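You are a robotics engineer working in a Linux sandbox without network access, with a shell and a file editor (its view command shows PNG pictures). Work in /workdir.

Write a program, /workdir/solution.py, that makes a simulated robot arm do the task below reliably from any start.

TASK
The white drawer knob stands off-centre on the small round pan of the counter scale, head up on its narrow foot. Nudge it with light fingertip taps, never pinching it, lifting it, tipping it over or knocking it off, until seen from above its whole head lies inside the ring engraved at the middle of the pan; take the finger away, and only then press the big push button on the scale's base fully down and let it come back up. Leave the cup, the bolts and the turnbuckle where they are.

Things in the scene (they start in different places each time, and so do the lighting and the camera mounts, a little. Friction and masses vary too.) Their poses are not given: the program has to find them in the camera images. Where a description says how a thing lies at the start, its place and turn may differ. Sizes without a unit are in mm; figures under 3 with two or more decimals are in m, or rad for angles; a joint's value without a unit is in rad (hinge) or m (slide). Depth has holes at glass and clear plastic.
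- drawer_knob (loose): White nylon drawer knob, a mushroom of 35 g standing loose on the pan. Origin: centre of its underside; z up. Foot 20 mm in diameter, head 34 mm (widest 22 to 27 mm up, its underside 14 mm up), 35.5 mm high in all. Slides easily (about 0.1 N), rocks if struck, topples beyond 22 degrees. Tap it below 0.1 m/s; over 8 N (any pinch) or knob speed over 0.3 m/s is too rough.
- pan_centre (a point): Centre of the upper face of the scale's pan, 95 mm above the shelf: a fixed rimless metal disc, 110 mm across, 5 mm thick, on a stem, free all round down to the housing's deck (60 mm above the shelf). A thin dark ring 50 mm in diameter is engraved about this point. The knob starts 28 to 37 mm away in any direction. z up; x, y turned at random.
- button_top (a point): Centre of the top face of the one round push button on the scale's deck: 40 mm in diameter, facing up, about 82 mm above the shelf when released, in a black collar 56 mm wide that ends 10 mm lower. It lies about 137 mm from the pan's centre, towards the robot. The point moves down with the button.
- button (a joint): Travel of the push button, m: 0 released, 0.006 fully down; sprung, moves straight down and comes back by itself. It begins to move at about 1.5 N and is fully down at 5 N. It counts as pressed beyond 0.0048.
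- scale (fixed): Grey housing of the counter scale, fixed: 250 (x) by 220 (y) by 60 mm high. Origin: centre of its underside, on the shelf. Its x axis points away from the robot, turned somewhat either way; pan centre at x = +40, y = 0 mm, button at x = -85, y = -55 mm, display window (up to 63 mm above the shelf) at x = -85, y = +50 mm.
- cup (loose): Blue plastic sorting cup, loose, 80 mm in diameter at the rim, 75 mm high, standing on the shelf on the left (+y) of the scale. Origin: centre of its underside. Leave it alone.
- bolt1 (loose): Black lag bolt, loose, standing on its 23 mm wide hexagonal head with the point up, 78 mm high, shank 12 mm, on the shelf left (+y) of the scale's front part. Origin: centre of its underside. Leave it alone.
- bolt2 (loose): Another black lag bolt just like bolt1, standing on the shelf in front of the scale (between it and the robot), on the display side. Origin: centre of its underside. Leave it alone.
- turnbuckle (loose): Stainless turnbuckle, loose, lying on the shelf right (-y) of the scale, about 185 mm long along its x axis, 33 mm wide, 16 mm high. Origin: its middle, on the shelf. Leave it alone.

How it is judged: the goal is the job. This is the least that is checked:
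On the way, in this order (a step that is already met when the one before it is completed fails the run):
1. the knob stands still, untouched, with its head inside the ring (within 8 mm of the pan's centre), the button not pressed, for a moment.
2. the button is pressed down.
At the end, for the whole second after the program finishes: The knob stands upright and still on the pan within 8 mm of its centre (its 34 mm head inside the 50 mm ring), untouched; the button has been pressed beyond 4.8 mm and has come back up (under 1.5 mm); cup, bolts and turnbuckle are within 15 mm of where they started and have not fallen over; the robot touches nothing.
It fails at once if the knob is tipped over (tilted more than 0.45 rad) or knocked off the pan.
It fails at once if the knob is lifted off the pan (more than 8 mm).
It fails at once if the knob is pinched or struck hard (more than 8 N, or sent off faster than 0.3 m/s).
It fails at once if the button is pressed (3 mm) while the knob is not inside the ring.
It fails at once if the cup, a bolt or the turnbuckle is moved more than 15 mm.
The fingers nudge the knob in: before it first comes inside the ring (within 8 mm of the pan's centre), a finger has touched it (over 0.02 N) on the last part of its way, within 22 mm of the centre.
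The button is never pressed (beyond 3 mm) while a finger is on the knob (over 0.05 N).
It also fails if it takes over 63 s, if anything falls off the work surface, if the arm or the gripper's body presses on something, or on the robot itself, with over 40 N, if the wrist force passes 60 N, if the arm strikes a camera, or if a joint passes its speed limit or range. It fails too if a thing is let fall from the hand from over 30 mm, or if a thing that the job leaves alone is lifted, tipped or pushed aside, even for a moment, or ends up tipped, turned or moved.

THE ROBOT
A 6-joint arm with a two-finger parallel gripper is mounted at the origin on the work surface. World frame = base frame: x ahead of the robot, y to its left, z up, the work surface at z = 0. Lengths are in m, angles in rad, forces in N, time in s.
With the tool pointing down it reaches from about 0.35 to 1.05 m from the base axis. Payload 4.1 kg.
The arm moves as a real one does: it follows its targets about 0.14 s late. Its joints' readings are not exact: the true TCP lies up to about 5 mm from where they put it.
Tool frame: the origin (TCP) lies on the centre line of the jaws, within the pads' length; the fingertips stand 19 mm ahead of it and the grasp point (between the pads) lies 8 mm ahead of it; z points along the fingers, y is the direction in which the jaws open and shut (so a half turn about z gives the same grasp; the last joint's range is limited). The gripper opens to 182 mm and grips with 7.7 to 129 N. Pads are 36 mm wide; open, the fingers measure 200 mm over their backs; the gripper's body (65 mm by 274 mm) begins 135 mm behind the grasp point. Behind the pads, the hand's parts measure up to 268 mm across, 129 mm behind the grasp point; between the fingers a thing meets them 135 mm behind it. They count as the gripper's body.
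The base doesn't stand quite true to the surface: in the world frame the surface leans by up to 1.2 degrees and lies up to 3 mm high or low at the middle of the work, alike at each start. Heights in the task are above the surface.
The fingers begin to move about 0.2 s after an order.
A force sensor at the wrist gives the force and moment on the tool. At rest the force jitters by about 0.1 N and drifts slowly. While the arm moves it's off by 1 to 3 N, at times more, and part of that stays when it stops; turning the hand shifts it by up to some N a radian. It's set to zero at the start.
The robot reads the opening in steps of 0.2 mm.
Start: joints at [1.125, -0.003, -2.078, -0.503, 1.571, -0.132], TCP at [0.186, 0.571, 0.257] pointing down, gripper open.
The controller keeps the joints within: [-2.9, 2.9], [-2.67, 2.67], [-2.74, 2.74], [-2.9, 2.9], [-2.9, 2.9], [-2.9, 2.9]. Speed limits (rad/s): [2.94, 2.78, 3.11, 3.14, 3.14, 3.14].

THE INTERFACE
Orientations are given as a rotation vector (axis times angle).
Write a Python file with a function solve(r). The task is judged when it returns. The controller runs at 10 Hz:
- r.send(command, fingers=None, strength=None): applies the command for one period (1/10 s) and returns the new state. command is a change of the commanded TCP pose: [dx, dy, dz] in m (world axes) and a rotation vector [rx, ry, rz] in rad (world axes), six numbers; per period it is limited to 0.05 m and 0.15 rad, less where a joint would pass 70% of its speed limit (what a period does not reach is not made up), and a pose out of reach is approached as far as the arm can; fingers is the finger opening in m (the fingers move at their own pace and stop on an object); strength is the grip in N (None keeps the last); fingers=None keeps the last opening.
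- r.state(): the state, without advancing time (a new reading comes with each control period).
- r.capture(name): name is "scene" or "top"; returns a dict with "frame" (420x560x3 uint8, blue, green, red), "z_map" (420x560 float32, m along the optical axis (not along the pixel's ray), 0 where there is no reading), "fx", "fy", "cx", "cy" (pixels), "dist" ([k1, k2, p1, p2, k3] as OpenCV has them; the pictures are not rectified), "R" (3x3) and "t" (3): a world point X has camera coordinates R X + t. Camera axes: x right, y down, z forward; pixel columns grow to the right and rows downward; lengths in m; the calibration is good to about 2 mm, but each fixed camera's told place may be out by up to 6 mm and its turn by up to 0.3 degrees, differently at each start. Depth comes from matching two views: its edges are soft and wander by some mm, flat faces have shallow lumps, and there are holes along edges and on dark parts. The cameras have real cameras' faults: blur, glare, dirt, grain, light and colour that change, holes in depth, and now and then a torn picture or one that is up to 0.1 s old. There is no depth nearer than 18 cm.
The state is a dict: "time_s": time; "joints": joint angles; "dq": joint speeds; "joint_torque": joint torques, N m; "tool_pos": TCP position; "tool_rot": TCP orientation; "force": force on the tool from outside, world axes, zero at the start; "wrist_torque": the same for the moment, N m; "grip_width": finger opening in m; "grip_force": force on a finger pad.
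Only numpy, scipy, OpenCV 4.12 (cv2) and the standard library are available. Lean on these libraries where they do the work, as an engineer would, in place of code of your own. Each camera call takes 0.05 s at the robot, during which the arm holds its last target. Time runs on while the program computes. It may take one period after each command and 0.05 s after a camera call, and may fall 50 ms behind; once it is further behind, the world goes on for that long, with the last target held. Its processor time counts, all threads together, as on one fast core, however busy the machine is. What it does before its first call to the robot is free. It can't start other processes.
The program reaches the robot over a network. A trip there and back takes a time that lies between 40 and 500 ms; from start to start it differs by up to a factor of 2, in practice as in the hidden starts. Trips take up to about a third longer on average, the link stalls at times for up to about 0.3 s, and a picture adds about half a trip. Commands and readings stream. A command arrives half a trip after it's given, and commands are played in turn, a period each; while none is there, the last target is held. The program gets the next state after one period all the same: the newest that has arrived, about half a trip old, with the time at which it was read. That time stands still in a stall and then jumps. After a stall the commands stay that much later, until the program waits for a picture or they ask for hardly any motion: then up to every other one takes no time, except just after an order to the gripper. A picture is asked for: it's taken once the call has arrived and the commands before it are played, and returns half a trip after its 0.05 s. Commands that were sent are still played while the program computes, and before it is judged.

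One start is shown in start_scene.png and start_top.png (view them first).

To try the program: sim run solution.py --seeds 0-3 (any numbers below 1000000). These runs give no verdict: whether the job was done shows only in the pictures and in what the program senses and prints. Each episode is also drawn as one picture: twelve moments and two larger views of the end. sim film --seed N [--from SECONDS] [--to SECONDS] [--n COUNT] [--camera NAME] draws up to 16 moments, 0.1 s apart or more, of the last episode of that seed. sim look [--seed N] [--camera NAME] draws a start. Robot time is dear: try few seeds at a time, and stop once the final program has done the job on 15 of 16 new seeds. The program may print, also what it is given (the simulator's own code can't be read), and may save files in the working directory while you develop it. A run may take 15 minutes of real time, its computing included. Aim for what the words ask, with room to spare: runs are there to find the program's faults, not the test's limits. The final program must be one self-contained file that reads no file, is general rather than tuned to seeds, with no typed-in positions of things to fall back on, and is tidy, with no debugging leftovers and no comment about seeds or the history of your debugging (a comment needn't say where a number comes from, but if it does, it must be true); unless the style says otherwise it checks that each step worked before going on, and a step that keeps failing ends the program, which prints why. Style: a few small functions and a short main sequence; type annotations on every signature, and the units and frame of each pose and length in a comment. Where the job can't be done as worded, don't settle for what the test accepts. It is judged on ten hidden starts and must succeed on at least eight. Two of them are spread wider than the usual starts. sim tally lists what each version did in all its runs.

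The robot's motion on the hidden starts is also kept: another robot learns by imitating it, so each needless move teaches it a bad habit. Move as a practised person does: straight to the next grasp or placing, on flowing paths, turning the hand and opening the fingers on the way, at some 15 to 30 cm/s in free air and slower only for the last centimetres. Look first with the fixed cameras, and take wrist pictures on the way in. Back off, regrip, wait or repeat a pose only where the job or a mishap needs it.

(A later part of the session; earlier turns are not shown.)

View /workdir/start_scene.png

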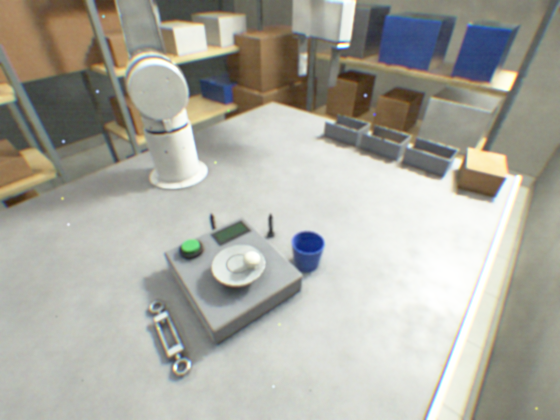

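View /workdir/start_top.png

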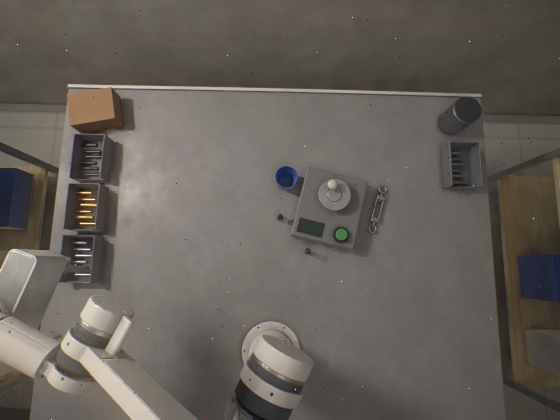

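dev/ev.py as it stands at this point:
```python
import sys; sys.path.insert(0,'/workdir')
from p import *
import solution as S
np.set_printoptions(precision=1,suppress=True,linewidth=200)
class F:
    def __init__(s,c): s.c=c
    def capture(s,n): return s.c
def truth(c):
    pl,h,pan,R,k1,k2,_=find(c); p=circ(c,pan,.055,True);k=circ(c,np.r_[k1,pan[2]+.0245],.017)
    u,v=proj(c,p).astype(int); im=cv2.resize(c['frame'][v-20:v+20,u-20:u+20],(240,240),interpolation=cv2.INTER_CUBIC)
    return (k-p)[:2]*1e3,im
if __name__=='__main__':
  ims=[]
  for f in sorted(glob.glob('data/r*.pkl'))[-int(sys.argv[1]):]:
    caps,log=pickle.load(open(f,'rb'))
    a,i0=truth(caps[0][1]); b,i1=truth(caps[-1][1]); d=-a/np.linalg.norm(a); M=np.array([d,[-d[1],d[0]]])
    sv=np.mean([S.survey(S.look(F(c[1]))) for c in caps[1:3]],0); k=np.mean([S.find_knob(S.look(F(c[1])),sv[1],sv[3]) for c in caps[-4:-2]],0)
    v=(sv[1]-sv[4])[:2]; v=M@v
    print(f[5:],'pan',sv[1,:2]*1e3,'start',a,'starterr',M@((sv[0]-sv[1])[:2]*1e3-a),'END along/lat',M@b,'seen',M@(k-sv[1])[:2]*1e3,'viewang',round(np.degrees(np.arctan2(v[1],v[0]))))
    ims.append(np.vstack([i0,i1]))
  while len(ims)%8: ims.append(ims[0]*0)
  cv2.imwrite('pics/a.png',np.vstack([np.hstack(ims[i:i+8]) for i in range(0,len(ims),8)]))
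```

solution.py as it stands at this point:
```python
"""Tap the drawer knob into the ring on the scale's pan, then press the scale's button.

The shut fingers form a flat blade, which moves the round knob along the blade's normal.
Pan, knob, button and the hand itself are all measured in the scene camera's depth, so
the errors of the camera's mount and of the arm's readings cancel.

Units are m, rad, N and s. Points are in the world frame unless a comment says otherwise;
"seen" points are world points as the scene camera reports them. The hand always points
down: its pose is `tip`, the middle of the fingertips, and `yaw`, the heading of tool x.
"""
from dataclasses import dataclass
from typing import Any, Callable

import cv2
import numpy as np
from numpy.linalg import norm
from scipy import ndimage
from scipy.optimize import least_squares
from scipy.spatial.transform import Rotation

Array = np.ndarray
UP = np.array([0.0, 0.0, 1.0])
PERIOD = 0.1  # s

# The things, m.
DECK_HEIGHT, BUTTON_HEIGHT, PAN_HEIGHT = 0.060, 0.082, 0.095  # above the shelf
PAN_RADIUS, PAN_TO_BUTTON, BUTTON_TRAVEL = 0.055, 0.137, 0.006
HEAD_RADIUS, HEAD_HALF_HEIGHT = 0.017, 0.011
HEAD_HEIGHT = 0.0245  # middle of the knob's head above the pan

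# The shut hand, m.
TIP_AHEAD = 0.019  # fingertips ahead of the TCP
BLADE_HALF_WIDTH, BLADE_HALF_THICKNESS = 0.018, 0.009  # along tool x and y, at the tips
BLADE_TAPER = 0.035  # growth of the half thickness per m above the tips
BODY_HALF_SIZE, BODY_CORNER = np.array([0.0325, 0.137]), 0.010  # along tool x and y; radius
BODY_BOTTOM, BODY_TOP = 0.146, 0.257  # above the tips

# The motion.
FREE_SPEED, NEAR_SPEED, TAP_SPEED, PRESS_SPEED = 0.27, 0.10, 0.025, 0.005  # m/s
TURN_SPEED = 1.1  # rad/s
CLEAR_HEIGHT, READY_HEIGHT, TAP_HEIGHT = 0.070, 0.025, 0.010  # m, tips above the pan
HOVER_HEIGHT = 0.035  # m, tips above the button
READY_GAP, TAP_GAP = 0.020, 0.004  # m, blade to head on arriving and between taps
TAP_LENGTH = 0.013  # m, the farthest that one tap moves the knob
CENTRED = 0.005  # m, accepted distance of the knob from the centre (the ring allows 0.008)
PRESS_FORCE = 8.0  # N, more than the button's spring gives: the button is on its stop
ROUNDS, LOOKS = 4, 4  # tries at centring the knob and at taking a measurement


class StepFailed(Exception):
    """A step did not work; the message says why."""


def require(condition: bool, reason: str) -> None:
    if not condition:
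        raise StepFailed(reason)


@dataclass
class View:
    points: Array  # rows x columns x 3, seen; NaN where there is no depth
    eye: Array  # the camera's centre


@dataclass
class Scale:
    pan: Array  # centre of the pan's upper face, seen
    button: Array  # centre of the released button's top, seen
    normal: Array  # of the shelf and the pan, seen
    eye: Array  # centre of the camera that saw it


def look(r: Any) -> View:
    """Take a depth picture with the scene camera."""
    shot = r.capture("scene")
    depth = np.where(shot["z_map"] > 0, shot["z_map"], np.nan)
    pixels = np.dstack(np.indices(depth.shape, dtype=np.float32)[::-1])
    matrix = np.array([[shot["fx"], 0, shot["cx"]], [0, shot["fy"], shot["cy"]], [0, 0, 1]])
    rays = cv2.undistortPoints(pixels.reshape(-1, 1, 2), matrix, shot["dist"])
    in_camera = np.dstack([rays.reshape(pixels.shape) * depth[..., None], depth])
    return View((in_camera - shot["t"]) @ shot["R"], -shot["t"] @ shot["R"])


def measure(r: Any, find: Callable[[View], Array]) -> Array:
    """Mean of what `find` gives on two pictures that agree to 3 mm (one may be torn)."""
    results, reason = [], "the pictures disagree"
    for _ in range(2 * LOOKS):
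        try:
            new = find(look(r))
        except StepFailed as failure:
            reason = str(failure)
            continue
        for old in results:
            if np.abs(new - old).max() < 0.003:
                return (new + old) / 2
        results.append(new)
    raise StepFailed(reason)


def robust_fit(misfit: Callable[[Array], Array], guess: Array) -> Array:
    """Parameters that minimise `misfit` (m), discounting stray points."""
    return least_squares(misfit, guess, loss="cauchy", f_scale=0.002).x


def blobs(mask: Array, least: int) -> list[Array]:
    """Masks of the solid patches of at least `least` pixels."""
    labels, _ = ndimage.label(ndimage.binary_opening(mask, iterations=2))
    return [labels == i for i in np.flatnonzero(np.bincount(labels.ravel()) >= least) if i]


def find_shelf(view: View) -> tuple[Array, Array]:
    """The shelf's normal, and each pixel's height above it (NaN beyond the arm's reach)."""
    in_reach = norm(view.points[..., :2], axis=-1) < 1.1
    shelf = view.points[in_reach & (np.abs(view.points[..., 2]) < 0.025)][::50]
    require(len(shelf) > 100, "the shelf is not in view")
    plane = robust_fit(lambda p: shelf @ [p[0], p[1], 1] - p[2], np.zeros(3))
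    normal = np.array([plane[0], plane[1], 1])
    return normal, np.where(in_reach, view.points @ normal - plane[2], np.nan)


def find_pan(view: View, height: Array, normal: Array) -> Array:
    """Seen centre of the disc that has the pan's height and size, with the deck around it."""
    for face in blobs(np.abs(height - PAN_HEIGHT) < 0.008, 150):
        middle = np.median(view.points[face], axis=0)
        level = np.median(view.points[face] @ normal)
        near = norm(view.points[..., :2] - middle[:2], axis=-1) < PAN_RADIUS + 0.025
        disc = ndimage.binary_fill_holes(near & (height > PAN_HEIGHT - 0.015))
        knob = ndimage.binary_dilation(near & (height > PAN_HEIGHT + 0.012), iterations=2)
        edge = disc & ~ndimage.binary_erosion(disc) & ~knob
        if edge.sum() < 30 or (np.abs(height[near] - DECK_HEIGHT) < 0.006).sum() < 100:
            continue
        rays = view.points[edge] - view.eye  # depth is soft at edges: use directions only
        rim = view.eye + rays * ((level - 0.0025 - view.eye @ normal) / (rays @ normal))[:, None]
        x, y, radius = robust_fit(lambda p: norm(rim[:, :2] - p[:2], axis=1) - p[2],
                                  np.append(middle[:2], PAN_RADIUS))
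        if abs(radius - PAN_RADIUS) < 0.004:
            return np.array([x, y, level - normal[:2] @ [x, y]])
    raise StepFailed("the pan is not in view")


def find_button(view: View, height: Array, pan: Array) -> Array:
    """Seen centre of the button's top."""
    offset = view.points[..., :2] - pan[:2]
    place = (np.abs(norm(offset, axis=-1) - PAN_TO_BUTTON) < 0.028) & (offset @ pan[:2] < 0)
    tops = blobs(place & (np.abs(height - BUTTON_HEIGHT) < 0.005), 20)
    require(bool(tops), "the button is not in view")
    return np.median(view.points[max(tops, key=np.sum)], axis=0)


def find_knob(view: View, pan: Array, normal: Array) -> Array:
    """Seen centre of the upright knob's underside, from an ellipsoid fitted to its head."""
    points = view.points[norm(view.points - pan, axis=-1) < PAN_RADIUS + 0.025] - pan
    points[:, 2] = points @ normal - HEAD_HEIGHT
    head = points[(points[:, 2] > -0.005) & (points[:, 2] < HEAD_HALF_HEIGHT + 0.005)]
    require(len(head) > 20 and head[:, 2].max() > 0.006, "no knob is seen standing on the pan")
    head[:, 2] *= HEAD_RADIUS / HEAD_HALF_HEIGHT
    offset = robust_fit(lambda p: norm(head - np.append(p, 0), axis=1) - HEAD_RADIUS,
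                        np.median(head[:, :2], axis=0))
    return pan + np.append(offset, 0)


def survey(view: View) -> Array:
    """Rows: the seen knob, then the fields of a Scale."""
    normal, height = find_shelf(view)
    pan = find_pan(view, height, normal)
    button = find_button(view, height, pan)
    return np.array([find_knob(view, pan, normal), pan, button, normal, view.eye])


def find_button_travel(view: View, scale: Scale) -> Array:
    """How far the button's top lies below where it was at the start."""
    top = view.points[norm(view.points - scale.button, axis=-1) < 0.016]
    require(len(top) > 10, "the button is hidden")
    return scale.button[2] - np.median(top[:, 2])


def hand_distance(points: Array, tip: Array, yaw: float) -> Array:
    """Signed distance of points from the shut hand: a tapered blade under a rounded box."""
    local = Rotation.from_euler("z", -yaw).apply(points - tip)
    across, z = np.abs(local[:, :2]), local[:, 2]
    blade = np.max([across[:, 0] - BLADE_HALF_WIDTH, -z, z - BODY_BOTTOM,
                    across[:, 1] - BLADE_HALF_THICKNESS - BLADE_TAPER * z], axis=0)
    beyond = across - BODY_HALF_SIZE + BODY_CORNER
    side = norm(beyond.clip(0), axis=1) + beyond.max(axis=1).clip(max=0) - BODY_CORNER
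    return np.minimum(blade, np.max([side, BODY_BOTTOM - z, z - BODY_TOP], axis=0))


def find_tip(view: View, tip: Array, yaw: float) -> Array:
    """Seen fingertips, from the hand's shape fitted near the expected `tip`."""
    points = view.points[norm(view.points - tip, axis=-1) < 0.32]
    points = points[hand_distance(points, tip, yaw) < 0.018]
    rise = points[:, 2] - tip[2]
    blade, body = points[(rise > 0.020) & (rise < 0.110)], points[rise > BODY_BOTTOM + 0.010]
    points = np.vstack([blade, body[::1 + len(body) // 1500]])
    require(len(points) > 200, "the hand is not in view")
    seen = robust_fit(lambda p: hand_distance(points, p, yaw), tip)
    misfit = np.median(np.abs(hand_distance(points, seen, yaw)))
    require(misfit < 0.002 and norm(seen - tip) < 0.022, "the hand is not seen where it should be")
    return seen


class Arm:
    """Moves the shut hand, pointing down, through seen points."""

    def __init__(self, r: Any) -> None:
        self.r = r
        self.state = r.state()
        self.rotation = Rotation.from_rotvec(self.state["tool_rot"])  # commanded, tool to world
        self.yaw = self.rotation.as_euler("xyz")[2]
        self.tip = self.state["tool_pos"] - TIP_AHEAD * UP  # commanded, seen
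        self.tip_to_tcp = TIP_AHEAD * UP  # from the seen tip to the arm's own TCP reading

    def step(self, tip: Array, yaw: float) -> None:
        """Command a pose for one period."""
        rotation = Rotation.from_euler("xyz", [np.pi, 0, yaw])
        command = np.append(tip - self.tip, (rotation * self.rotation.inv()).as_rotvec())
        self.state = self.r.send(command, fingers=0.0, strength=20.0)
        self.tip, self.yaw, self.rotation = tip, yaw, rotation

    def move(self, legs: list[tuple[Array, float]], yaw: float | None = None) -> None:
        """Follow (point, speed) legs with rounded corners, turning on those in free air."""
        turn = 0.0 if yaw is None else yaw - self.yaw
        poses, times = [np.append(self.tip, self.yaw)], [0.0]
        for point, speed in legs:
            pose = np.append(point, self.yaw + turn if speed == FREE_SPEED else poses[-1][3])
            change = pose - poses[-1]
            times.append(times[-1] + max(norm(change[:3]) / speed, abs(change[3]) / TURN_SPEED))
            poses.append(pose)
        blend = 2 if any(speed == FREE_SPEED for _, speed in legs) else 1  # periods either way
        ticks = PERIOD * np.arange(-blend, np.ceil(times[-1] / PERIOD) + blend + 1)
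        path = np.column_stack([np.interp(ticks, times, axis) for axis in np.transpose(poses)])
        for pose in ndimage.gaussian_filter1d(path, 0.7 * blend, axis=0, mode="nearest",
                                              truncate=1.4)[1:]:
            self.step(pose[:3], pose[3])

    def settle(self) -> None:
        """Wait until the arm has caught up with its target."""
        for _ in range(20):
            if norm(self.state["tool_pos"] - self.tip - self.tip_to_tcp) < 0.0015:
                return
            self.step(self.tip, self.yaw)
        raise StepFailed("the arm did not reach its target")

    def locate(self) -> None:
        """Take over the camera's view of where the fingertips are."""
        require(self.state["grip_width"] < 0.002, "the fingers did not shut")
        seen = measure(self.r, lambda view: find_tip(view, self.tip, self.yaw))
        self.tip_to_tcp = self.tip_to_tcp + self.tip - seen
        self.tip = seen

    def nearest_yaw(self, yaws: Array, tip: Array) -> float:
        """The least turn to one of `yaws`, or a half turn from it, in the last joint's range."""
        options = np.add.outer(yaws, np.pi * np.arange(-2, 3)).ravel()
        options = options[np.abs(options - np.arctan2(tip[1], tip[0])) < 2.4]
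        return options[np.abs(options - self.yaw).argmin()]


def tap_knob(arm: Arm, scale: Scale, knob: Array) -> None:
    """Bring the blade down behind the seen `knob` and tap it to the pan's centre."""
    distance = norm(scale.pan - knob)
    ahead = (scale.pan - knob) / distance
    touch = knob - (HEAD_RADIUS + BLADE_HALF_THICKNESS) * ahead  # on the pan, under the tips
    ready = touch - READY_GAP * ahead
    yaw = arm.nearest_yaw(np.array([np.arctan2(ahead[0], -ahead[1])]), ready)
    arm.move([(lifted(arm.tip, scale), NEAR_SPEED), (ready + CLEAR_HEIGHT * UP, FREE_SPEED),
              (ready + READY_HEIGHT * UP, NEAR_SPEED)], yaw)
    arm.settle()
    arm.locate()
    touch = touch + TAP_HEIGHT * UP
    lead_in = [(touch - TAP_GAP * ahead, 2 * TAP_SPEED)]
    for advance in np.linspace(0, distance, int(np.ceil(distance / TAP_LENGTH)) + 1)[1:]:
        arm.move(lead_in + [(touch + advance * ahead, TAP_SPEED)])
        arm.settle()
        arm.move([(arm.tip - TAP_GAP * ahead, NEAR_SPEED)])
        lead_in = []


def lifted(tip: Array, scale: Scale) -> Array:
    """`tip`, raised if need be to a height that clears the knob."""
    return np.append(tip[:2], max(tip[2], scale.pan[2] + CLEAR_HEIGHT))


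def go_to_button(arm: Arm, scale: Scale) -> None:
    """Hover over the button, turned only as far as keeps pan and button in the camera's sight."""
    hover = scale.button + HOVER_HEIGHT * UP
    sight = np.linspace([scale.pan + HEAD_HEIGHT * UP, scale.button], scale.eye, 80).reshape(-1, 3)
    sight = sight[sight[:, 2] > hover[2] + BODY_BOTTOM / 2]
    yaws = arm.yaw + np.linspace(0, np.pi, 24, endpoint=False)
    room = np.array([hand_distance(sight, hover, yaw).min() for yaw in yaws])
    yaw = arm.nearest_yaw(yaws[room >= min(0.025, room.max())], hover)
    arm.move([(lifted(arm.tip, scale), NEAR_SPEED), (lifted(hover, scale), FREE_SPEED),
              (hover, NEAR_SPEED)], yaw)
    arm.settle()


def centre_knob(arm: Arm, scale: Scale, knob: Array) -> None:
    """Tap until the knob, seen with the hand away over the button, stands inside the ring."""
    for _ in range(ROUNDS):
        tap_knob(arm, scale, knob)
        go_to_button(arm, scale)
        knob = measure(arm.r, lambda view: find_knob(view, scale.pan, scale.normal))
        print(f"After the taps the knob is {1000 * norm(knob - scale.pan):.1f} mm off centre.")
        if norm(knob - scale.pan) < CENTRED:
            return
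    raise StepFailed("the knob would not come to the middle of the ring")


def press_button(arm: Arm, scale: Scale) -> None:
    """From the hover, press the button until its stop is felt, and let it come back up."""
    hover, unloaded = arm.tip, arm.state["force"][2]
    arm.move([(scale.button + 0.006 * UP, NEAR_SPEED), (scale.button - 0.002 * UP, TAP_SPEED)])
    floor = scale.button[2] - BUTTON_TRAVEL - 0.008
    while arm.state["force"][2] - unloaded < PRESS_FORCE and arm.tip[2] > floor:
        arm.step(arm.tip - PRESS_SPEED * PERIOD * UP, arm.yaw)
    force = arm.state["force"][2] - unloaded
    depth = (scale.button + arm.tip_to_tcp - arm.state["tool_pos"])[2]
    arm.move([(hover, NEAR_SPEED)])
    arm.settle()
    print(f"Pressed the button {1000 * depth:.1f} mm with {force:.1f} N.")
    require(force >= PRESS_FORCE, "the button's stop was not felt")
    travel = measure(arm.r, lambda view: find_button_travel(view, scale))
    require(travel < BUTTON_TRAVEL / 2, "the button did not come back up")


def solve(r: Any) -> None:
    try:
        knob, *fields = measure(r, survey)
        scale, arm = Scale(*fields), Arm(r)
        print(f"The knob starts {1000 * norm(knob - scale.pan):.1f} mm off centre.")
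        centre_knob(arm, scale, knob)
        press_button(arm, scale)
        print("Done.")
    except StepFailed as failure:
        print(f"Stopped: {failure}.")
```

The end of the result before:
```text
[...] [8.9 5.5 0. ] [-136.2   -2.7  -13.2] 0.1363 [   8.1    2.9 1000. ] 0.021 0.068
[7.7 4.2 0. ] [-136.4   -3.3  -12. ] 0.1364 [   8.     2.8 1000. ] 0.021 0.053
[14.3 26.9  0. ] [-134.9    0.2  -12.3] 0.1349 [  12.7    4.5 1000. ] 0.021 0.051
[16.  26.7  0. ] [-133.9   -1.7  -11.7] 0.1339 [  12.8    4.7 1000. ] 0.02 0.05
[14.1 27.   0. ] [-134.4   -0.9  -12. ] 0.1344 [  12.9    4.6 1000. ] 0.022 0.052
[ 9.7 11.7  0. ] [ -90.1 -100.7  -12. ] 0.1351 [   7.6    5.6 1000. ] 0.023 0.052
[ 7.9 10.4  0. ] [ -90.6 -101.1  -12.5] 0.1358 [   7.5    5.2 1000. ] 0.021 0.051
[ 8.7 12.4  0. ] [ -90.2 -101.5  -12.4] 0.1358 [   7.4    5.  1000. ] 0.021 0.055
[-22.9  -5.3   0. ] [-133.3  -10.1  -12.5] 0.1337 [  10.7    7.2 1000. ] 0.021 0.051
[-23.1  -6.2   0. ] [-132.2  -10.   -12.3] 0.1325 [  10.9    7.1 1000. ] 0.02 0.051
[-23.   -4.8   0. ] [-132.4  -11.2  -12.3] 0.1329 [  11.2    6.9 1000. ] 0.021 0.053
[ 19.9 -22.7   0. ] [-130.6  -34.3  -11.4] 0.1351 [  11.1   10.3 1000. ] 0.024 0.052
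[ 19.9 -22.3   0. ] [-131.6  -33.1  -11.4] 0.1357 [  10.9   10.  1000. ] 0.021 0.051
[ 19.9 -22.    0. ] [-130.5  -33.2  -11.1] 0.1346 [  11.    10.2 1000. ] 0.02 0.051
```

```bash
cd /workdir; cat solution.py dev/tail.py > dev/t.py; sim run dev/t.py --seeds 0-2; python3 dev/ev.py 3
```

```text
seed 0: stopped at 13.21 s: the force at the wrist passed 60 N (13.21 s, 0.23 s of it while the program computed)
  peaks (forces smoothed over 0.04 s; joint_speed as a share of its limit): {'wrist_N': 62.78, 'joint_speed': 0.2}
  printed:
    The knob starts 29.8 mm off centre.
    locate [-1.4 -0.3 10.6] yaw -0.51 t 5.45
    After the taps the knob is 0.8 mm off centre.
seed 1: stopped at 11.00 s: the force at the wrist passed 60 N (11.0 s, 0.21 s of it while the program computed)
  peaks (forces smoothed over 0.04 s; joint_speed as a share of its limit): {'wrist_N': 64.54, 'joint_speed': 0.32}
  printed:
    The knob starts 13.9 mm off centre.
    locate [-0.6  0.2  3.2] yaw 2.48 t 4.7
    After the taps the knob is 1.6 mm off centre.
seed 2: ran (11.67 s, 0.25 s of it while the program computed)
  peaks (forces smoothed over 0.04 s; joint_speed as a share of its limit): {'wrist_N': 7.86, 'joint_speed': 0.24}
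  printed:
    The knob starts 11.0 mm off centre.
    locate [-2.2  5.5  4.4] yaw 1.95 t 4.85
    Stopped: the arm did not reach its target.
    T 8.25
    /workdir/data/r216857582.pkl
seed 0 drawn, picture: /workdir/pics/film_10_0.png
seed 1 drawn, picture: /workdir/pics/film_10_1.png
seed 2 drawn, picture: /workdir/pics/film_10_2.png
3 run
r216857582.pkl pan [683.7 178.2] start [13.7  4. ] starterr [ 3.3 -1. ] END along/lat [4.8 1.3] seen [-12.7  -1.2] viewang -91
```

```bash
cd /workdir; cat > dev/v4.py <<'E'
from ev import *
f=sorted(glob.glob('data/r*.pkl'))[int(sys.argv[1])]
caps,log=pickle.load(open(f,'rb'))
sv=S.survey(S.look(F(caps[1][1]))); print(sv*1e3, find(caps[0][1])[2]*1e3)
cmd=caps[0][2]['tool_pos'].copy()
for c,s in log:
    cmd+=c[:3]
    if s['time_s']>3.8: print(round(s['time_s'],2),(cmd-[0,0,.019])*1e3,(s['tool_pos']-cmd)*1e3,s['force'])
im=np.full((1300,1500,3),255,np.uint8)
for (_,c,s),col in zip(caps[3:5],[(0,0,255),(255,0,0)]):
    P=cloud(c)[c['z_map']>0]; Q=Rot.from_rotvec(s['tool_rot']).inv().apply(P-s['tool_pos'])*1e3; Q[:,2]=19-Q[:,2]
    Q=Q[(abs(Q[:,0])<55)&(abs(Q[:,1])<160)&(Q[:,2]>-40)&(Q[:,2]<300)]
    for x,y,z in Q:
        cv2.circle(im,(int(500+3*y),int(910-3*z)),1,col); cv2.circle(im,(int(1250+3*x),int(910-3*z)),1,col)
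        if 160<z<240: im[int(1125+3*x),int(500+3*y)]=col
for z in(0,146,257): im[910-3*z]=(0,160,0)
cv2.imwrite('pics/b.png',im)
E
python3 dev/v4.py -1
```

View /workdir/pics/b.png

View /workdir/pics/film_10_0.png

```text
[[ 693.8  181.8   88.7]
 [ 684.   177.    88.7]
 [ 550.4  177.1   75.7]
 [   8.3    2.7 1000. ]
 [ 866.5 -467.5  561.9]] [692.2 176.2  89.1]
3.9 [736.6 199.3 114.1] [ 3.8  1.3 11.6] [0.3 0.3 0.7]
4.0 [736.6 199.3 113.8] [2.2 0.8 5.5] [ 0.5  0.5 -0.5]
4.11 [736.6 199.3 113.8] [0.9 0.4 2. ] [ 0.1 -0.1 -0. ]
4.2 [736.6 199.3 113.8] [0.8 0.3 1.6] [-0.1 -0.2  0.4]
4.31 [736.6 199.3 113.8] [0.8 0.2 1.5] [ 0.2 -0.2  0.4]
4.4 [736.6 199.3 113.8] [0.6 0.4 1.4] [0.2 0.2 0.3]
4.5 [736.6 199.3 113.8] [0.4 0.6 1.2] [0.4 0.5 0.6]
4.95 [736.1 198.9 113. ] [0.8 0.9 1.9] [0.4 0.3 0.5]
5.05 [734.2 197.1 110.1] [2.4 2.7 4.2] [-0.2  0.1 -0.2]
5.14 [731.7 194.9 106.3] [4.4 4.7 6.9] [0.1 0.9 0.7]
5.25 [729.3 192.7 102.6] [5.  4.8 7.7] [0.5 0.3 0.4]
5.34 [726.8 190.5  98.8] [5.  4.7 8. ] [-0.1  0.   0. ]
5.45 [724.4 188.5  95.7] [4.6 4.2 6.8] [-0.  -0.2 -0.2]
5.55 [722.1 187.2  94.6] [4.5 3.4 4.4] [-0.3 -0.   0.1]
5.64 [719.7 186.2  94.4] [4.5 2.6 1.6] [0.2 0.4 0.1]
5.75 [717.4 185.3  94.4] [ 3.8  2.1 -1.6] [ 0.5 -0.4  0.1]
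5.84 [715.1 184.3  94.4] [ 5.   2.3 -2.2] [2.5 0.6 6.1]
5.95 [712.8 183.4  94.4] [ 4.9  2.3 -2.2] [2.2 1.1 5.4]
6.05 [710.8 182.7  94.4] [ 4.4  2.2 -2.2] [1.8 1.2 5.9]
6.14 [710.1 182.4  94.4] [ 3.   1.6 -2.2] [2.1 0.9 5.4]
6.25 [710.1 182.3  94.4] [ 1.2  0.9 -2.1] [2.5 0.4 5.4]
6.34 [710.1 182.3  94.4] [ 0.4  0.6 -2.2] [2.5 0.6 5.2]
6.44 [710.1 182.3  94.4] [ 0.2  0.5 -2.2] [2.5 0.8 5.4]
6.54 [710.1 182.3  94.4] [ 0.2  0.5 -2.1] [2.4 0.7 5.4]
6.64 [710.1 182.3  94.4] [ 0.2  0.5 -2.1] [2.3 0.7 5.5]
6.75 [710.1 182.3  94.4] [ 0.2  0.5 -2.1] [2.3 0.7 5.4]
6.85 [710.1 182.3  94.4] [ 0.2  0.5 -2.2] [2.3 0.6 5.5]
6.94 [710.1 182.3  94.4] [ 0.2  0.5 -2.2] [2.3 0.8 5.5]
7.04 [710.1 182.3  94.4] [ 0.2  0.5 -2.2] [2.3 0.5 5.4]
7.14 [710.1 182.3  94.4] [ 0.2  0.5 -2.1] [2.4 0.8 5.5]
7.24 [710.1 182.3  94.4] [ 0.3  0.5 -2.1] [2.3 0.6 5.5]
7.35 [710.1 182.3  94.4] [ 0.2  0.5 -2.1] [2.3 0.8 5.5]
7.44 [710.1 182.3  94.4] [ 0.2  0.5 -2.2] [2.2 0.7 5.5]
7.55 [710.1 182.3  94.4] [ 0.2  0.5 -2.2] [2.3 0.7 5.5]
7.65 [710.1 182.3  94.4] [ 0.2  0.5 -2.2] [2.2 0.6 5.4]
7.75 [710.1 182.3  94.4] [ 0.2  0.5 -2.2] [2.1 0.8 5.3]
7.85 [710.1 182.3  94.4] [ 0.2  0.5 -2.2] [2.2 0.8 5.4]
7.94 [710.1 182.3  94.4] [ 0.3  0.5 -2.1] [2.4 0.7 5.4]
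8.04 [710.1 182.3  94.4] [ 0.2  0.5 -2.1] [2.3 0.8 5.5]
8.14 [710.1 182.3  94.4] [ 0.2  0.5 -2.1] [2.2 0.8 5.5]
8.25 [710.1 182.3  94.4] [ 0.2  0.5 -2.2] [2.1 0.8 5.5]
```

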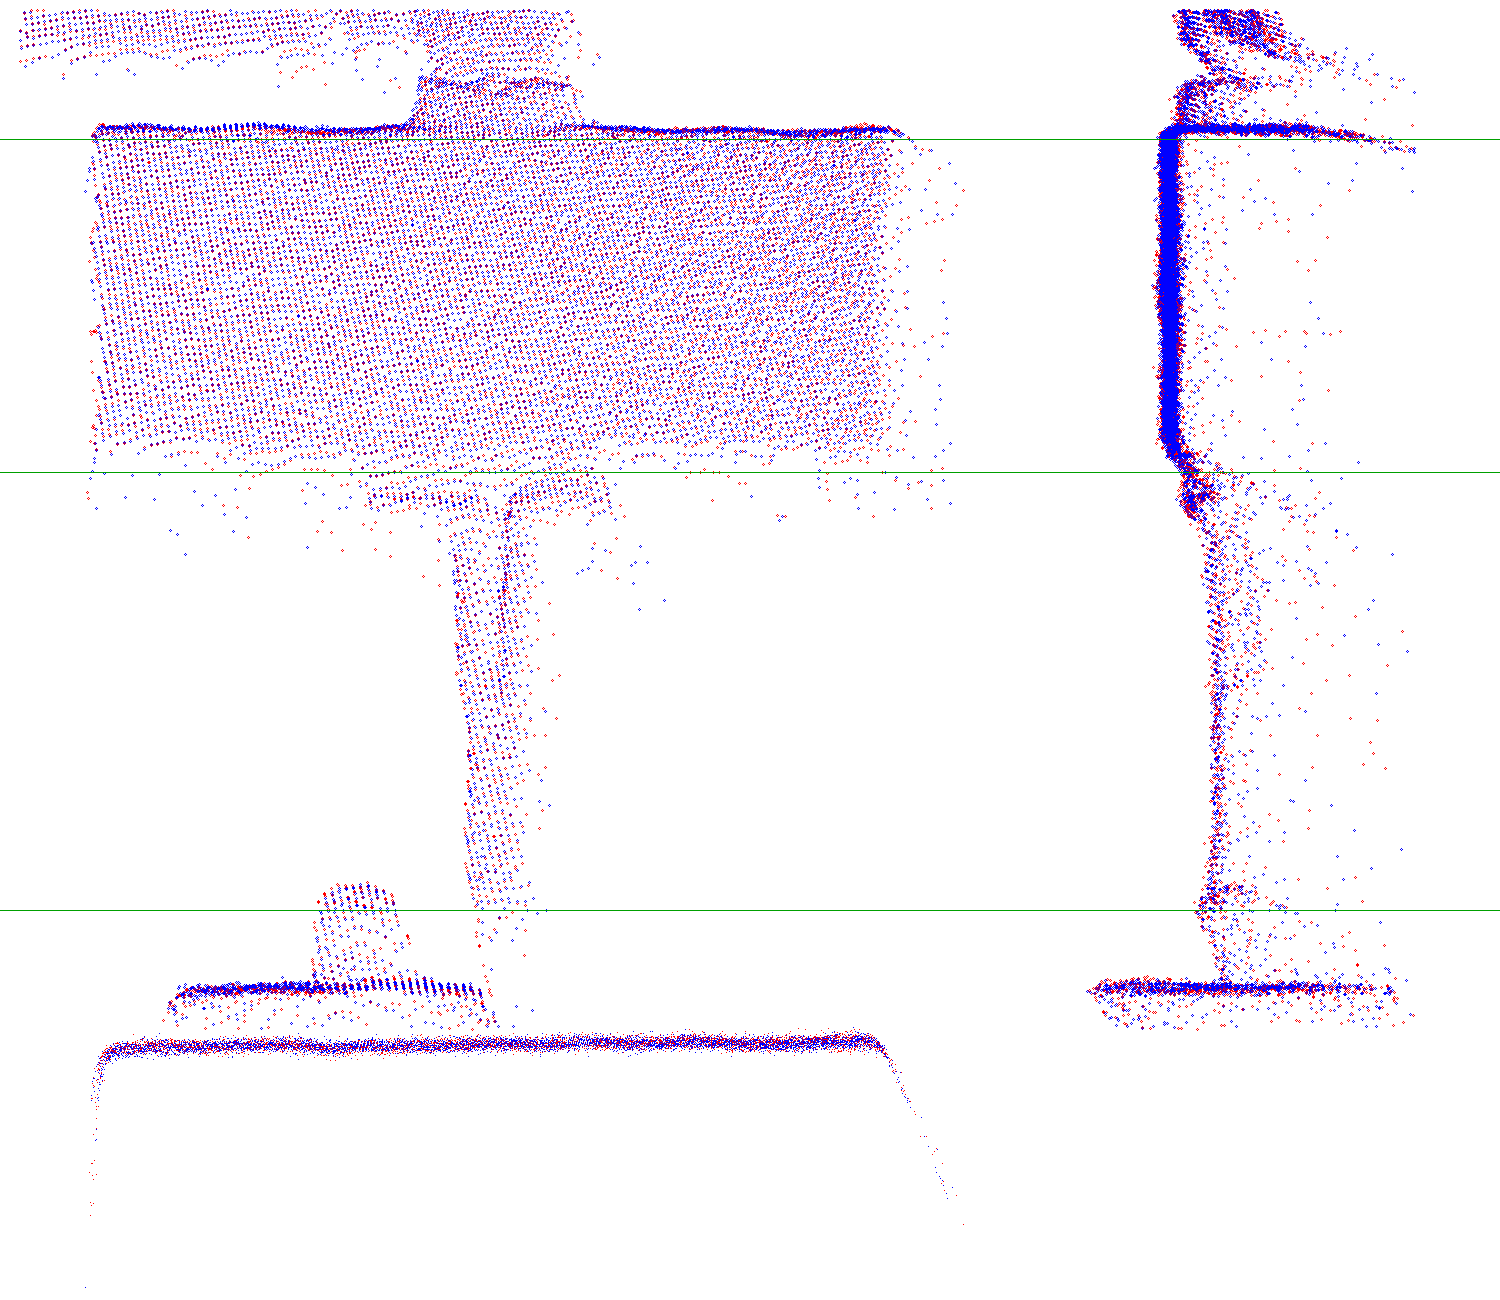

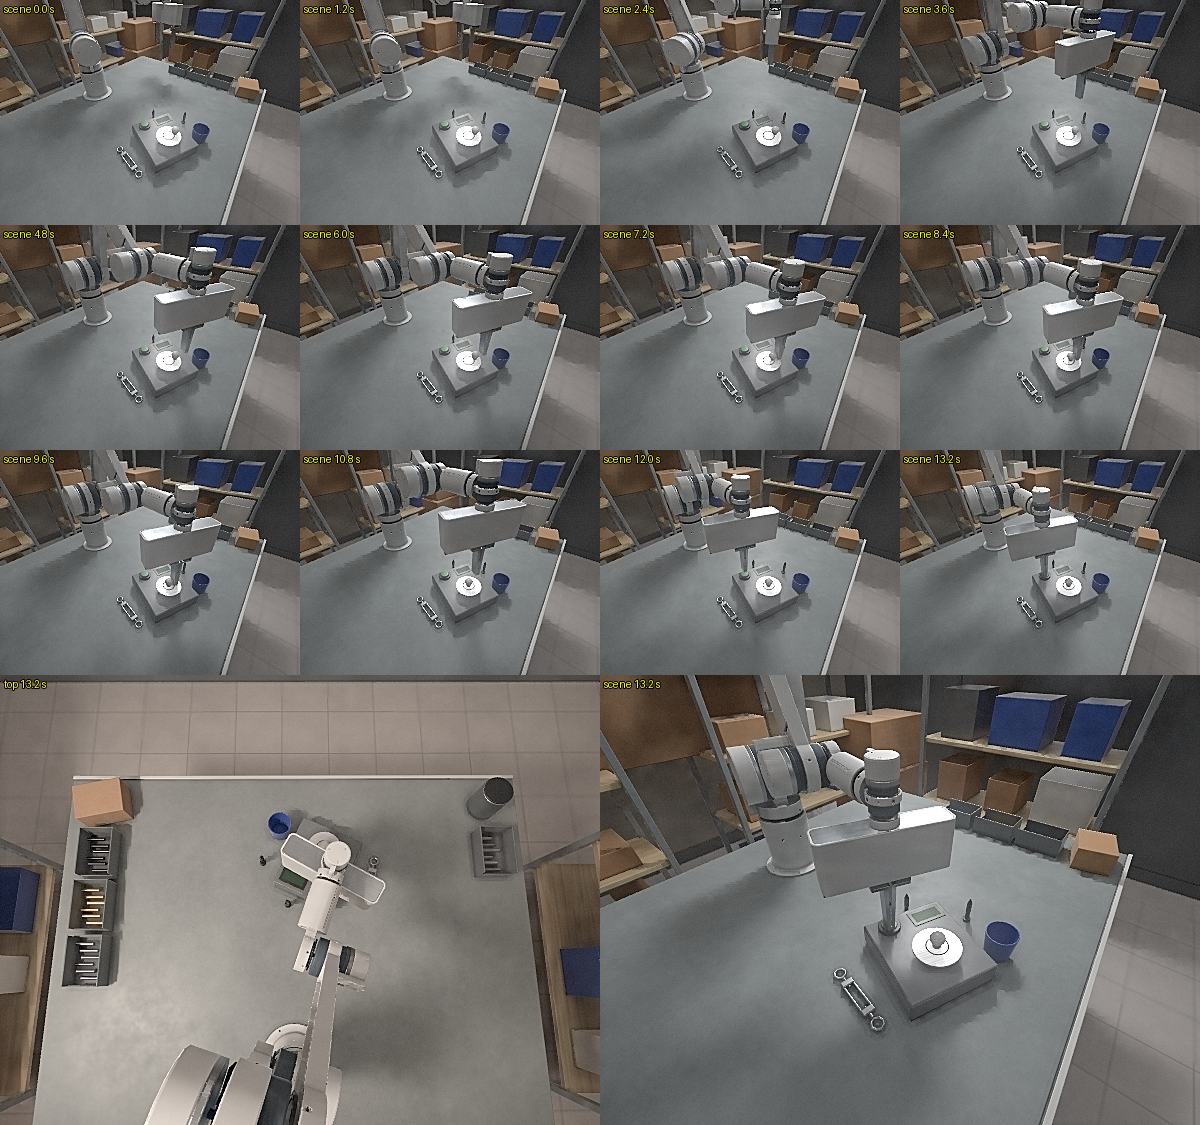

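```bash
cd /workdir; python3 - <<'E'
s=open('solution.py').read()
def rep(a,b):
    global s
    assert s.count(a)==1,a; s=s.replace(a,b)
rep("0.146, 0.257","0.146, 0.262")
rep("0.070, 0.025, 0.010","0.070, 0.025, 0.013")
rep("FREE_SPEED, NEAR_SPEED, TAP_SPEED, PRESS_SPEED = 0.27, 0.10, 0.025, 0.005  # m/s\n","FREE_SPEED, NEAR_SPEED, TAP_SPEED = 0.27, 0.10, 0.025  # m/s\nPRESS_SPEED, CREEP_SPEED = 0.012, 0.003  # m/s, meeting the button and nearing its stop\n")
rep("HEAD_HEIGHT = 0.0245  # middle of the knob's head above the pan\n","HEAD_HEIGHT = 0.0245  # middle of the knob's head above the pan\n")
rep('''            if norm(self.state["tool_pos"] - self.tip - self.tip_to_tcp) < 0.0015:
''','''            if norm(self.reading() - self.tip) < 0.005 and np.abs(self.state["dq"]).max() < 0.02:
''')
rep('''    def step(self, tip''','''    def reading(self) -> Array:
        """Where the joints' readings put the seen tip."""
        return self.state["tool_pos"] - self.tip_to_tcp

    def step(self, tip''')
rep('''        self.tip_to_tcp = self.tip_to_tcp + self.tip - seen
        self.tip = seen
''','''        self.state = self.r.state()
        error = seen - self.reading()
        self.tip, self.tip_to_tcp = self.tip + error, self.tip_to_tcp - error
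''')
a=s.index("    hover, unloaded =");b=s.index("    arm.move([(hover, NEAR_SPEED)])")
s=s[:a]+'''    hover, unloaded, force = arm.tip, arm.r.state()["force"][2], 0.0
    arm.move([(scale.button + 0.004 * UP, NEAR_SPEED)])
    while force < PRESS_FORCE and arm.tip[2] > scale.button[2] - BUTTON_TRAVEL - 0.008:
        speed = np.interp(force, [1.0, 3.5], [PRESS_SPEED, CREEP_SPEED])
        arm.step(arm.tip - speed * PERIOD * UP, arm.yaw)
        force = arm.state["force"][2] - unloaded
    depth = scale.button[2] - arm.reading()[2]
'''+s[b:]
open('solution.py','w').write(s)
E
cat solution.py dev/tail.py > dev/t.py; sim run dev/t.py --seeds 0-3; python3 dev/ev.py 4;  python3 dev/v4.py -2 | tail -75
```

```text
seed 0: ran (18.62 s, 0.23 s of it while the program computed)
  peaks (forces smoothed over 0.04 s; joint_speed as a share of its limit): {'wrist_N': 19.13, 'joint_speed': 0.25}
  printed:
    The knob starts 29.8 mm off centre.
    locate [-1.6 -1.   4.8] yaw -0.51 t 5.05
    After the taps the knob is 0.5 mm off centre.
    Pressed the button 4.8 mm with 8.5 N.
    Done.
    T 15.2167
    /workdir/data/r216986140.pkl
seed 1: ran (23.24 s, 0.26 s of it while the program computed)
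  peaks (forces smoothed over 0.04 s; joint_speed as a share of its limit): {'wrist_N': 24.3, 'joint_speed': 0.32}
  printed:
    The knob starts 13.9 mm off centre.
    locate [-0.8  0.2 -2.8] yaw 2.48 t 4.55
    After the taps the knob is 5.1 mm off centre.
    locate [ 0.5  0.3 -0. ] yaw 2.25 t 12.4417
    After the taps the knob is 1.9 mm off centre.
    Pressed the button 3.9 mm with 15.0 N.
    Done.
    T 19.8167
    /workdir/data/r216988226.pkl
seed 2: ran (15.2 s, 0.2 s of it while the program computed)
  peaks (forces smoothed over 0.04 s; joint_speed as a share of its limit): {'wrist_N': 17.69, 'joint_speed': 0.24}
  printed:
    The knob starts 11.0 mm off centre.
    locate [-2.8  4.8 -1.5] yaw 1.95 t 4.5
    After the taps the knob is 1.5 mm off centre.
    Pressed the button 3.8 mm with 8.4 N.
    Done.
    T 11.7833
    /workdir/data/r216984493.pkl
seed 3: ran (15.78 s, 0.17 s of it while the program computed)
  peaks (forces smoothed over 0.04 s; joint_speed as a share of its limit): {'wrist_N': 23.52, 'joint_speed': 0.28}
  printed:
    The knob starts 8.9 mm off centre.
    locate [-1.2  2.3 -2.9] yaw 1.41 t 4.925
    After the taps the knob is 1.1 mm off centre.
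    Pressed the button 5.2 mm with 12.7 N.
    Done.
    T 12.4417
    /workdir/data/r216985189.pkl
seed 0 drawn, picture: /workdir/pics/film_14_0.png
seed 1 drawn, picture: /workdir/pics/film_14_1.png
seed 2 drawn, picture: /workdir/pics/film_14_2.png
seed 3 drawn, picture: /workdir/pics/film_14_3.png
4 run
r216984493.pkl pan [683.7 178.2] start [13.7  4. ] starterr [ 3.3 -1. ] END along/lat [-2.4  0.8] seen [ 1.1 -1.2] viewang -91
r216985189.pkl pan [ 546.9 -157.1] start [ 9.5 -0.8] starterr [0.6 0.6] END along/lat [-1.9 -0. ] seen [-1.6 -0.4] viewang -41
r216986140.pkl pan [656.  -99.8] start [16.4 28. ] starterr [ 2.9 -0.5] END along/lat [-0.7 -1. ] seen [-0.5 -0.6] viewang -123
r216988226.pkl pan [608.8  30.3] start [10.1 10.1] starterr [ 0.5 -1.7] END along/lat [-0.3  3.4] seen [-0.5  1. ] viewang -110
7.25 [677.  -63.8 106. ] [3.1 5.3 0.6] [ 0.2 -0.6 -0.2]
7.35 [675.8 -65.8 106. ] [4.2 7.3 0.8] [1.4 0.  0.6]
7.45 [675.2 -66.9 106. ] [3.5 6.5 0.9] [ 0.7 -0.3 -0. ]
7.55 [675.  -67.2 106. ] [1.9 3.8 0.9] [ 0.8 -0.4 -0.2]
7.64 [675.  -67.2 106. ] [0.8 1.7 0.8] [ 0.5 -0.7 -0.3]
7.75 [675.  -67.2 106. ] [0.4 0.6 0.9] [ 0.5 -0.4 -0.3]
7.85 [675.4 -66.5 106. ] [-0.1 -0.5  0.8] [ 0.7 -0.4 -0.2]
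7.95 [676.6 -64.4 106. ] [-1.2 -2.5  0.8] [ 0.8 -0.3 -0.2]
8.05 [677.  -63.7 106. ] [-1.6 -3.2  0.9] [ 0.8 -0.2 -0.2]
8.15 [676.7 -64.2 106. ] [-1.4 -2.8  0.8] [ 0.8 -0.2 -0.1]
8.25 [675.8 -65.9 106. ] [-0.5 -1.1  0.7] [ 0.7 -0.6  0.1]
8.35 [674.6 -68.1 106. ] [0.8 1.1 0.8] [ 0.5 -0.5  0.2]
8.44 [673.3 -70.2 106. ] [2.  3.3 0.8] [ 0.5 -0.4 -0. ]
8.55 [672.1 -72.4 106. ] [3.2 5.5 0.8] [ 0.5 -0.5 -0.1]
8.65 [671.  -74.4 106. ] [4.2 7.2 0.7] [ 0.9 -0.9  0. ]
8.75 [670.3 -75.6 106. ] [3.2 6.1 0.5] [ 1.  -0.2 -0.1]
8.85 [670.2 -75.9 106. ] [1.5 3.4 0.4] [ 0.1 -0.5 -0.5]
8.95 [670.2 -75.9 106. ] [0.6 1.4 0.6] [-0.4 -1.1 -0.2]
9.05 [670.2 -75.9 106. ] [0.3 0.4 0.8] [ 0.  -1.2 -0.2]
9.14 [670.6 -75.1 106. ] [-0.1 -0.6  0.8] [ 0.2 -0.7  0. ]
9.25 [671.7 -73.1 106. ] [-1.3 -2.6  0.7] [ 0.2 -0.8 -0.1]
9.35 [672.1 -72.4 106. ] [-1.7 -3.3  0.8] [ 0.3 -0.9 -0.1]
9.45 [672.1 -72.4 107.1] [-1.7 -3.3 -0.4] [ 0.2 -0.8 -0.2]
9.55 [672.1 -72.4 110.6] [-1.7 -3.3 -3.8] [ 0.3 -0.8 -0.1]
9.65 [672.1 -72.4 117.1] [ -1.7  -3.3 -10.2] [ 0.3 -1.3 -0.4]
9.74 [672.1 -72.4 126. ] [ -3.2  -2.5 -18.1] [-0.1 -0.7 -1.5]
9.85 [672.1 -72.4 136. ] [ -2.4  -2.3 -20.2] [ 0.3 -0.8 -0.3]
9.95 [671.3 -72.5 145.7] [  0.2  -1.  -18.9] [ 0.2 -0.5 -0.6]
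10.05 [666.5 -73.4 153.9] [  5.8   0.7 -15.8] [ 0.5  0.2 -0.2]
10.15 [654.8 -75.6 159.5] [ 16.2   3.4 -11.6] [ 1.2 -0.1 -0.3]
10.25 [635.6 -79.2 162.3] [33.5  7.4 -3.2] [ 0.8 -0.8  1. ]
10.35 [611.1 -83.7 163. ] [48.5 12.9  3.8] [ 1.9 -0.8  0.3]
10.45 [584.5 -88.6 163. ] [54.9 15.7  5.6] [ 1.2  0.4 -0.1]
10.55 [560.1 -93.2 162.3] [53.  16.3  5.4] [ 0.9 -0.8  0.1]
10.65 [541.  -96.7 159.5] [46.  14.8  7.9] [ 0.9 -1.6  0.8]
10.75 [529.4 -98.9 153.8] [34.2 12.2 12.9] [-0.6 -2.1  1.1]
10.85 [524.7 -99.7 145.6] [21.   9.3 18.6] [-1.  -1.6 -0.2]
10.94 [523.8 -99.9 135.9] [11.6  7.  23.5] [-0.1 -1.2  0.3]
11.05 [523.8 -99.9 127.1] [ 5.8  4.2 24.4] [ 0.7 -0.7  1.1]
11.15 [523.8 -99.9 120.7] [ 3.3  2.5 20. ] [-0.4 -0.8 -0.4]
11.25 [523.8 -99.9 117.3] [ 1.4  1.6 11.7] [ 0.3 -0.6 -0.4]
11.34 [523.8 -99.9 116.3] [0.2 1.3 5.2] [-0.1 -0.5 -1.1]
11.45 [523.8 -99.9 116.3] [-0.1  0.9  1.1] [ 0.3 -0.9 -1. ]
11.55 [523.8 -99.9 116.3] [0.2 0.7 0.6] [ 0.5 -0.6 -0.2]
11.65 [523.8 -99.9 116.3] [0.5 0.5 0.9] [ 0.4 -0.6  0.2]
12.03 [523.8 -99.9 114.2] [0.3 0.5 2.7] [ 0.6 -0.8 -0.2]
12.13 [523.8 -99.9 106.3] [ 0.6  0.4 10.8] [ 0.5 -0.8  0.1]
12.23 [523.8 -99.9  96.3] [ 1.5  0.1 18.9] [ 0.4 -0.6  1.5]
12.33 [523.8 -99.9  88.1] [ 1.4  0.1 19.3] [ 0.6 -0.4  1.4]
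12.43 [523.8 -99.9  85.5] [ 0.1  0.5 10.9] [ 0.1 -0.3 -0.1]
12.53 [523.8 -99.9  85.3] [-1.2  1.   2.1] [ 0.2  0.3 -0.9]
12.63 [523.8 -99.9  84.1] [-1.2  1.   0.3] [ 0.1 -0.5 -0.4]
12.73 [523.8 -99.9  82.9] [-0.   0.6  2.2] [ 0.1 -0.8  0.1]
12.83 [523.8 -99.9  81.7] [0.9 0.3 3.9] [ 0.5 -0.7  0.4]
12.93 [523.8 -99.9  80.5] [1.1 0.2 4.1] [ 0.5 -1.   0.2]
13.03 [523.8 -99.9  79.3] [0.3 0.5 3.2] [ 0.9 -1.2  0.9]
13.12 [523.8 -99.9  78.1] [0.3 0.5 3.2] [-0.1 -1.   2.4]
13.23 [523.8 -99.9  77.4] [0.3 0.4 2.6] [-0.6 -1.1  2.8]
13.33 [523.8 -99.9  76.8] [0.3 0.5 2. ] [-1.  -1.6  3.4]
13.43 [523.8 -99.9  76.5] [0.3 0.5 1.6] [-1.6 -1.3  4.1]
13.53 [523.8 -99.9  76.2] [0.3 0.4 1.4] [-1.5 -1.2  4.1]
13.63 [523.8 -99.9  75.9] [0.3 0.4 1.4] [-1.5 -1.7  4.4]
13.73 [523.8 -99.9  75.6] [0.3 0.4 1.4] [-1.4 -1.6  4.7]
13.83 [523.8 -99.9  75.3] [0.3 0.5 1.4] [-1.7 -1.9  4.7]
13.93 [523.8 -99.9  75. ] [0.4 0.4 1.4] [-3.5 -1.2  8.5]
14.03 [523.8 -99.9  77.1] [ 0.4  0.4 -0.8] [-8.3 -0.2 15.3]
14.13 [523.8 -99.9  85. ] [ 0.4  0.4 -8.7] [-8.9  0.1 17. ]
14.23 [523.8 -99.9  95. ] [ -0.    0.6 -18. ] [ 5.1 -3.   4.7]
14.33 [523.8 -99.9 105. ] [ -3.9   1.9 -24.6] [ 2.7 -1.6  1.7]
14.43 [523.8 -99.9 113.2] [ -5.9   2.6 -24.1] [-0.1 -0.6 -1.6]
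14.53 [523.8 -99.9 116. ] [ -4.9   2.3 -16.2] [ 0.7 -0.6  0.6]
14.63 [523.8 -99.9 116.3] [-3.4  1.8 -7.5] [ 0.3 -1.1  0. ]
14.73 [523.8 -99.9 116.3] [-1.4  1.1 -2. ] [ 0.4 -1.   0.7]
14.82 [523.8 -99.9 116.3] [-0.8  0.9 -0.8] [ 0.4 -0.7  0.1]
14.93 [523.8 -99.9 116.3] [-0.8  0.9 -0.7] [ 0.4 -0.9 -0.3]
```

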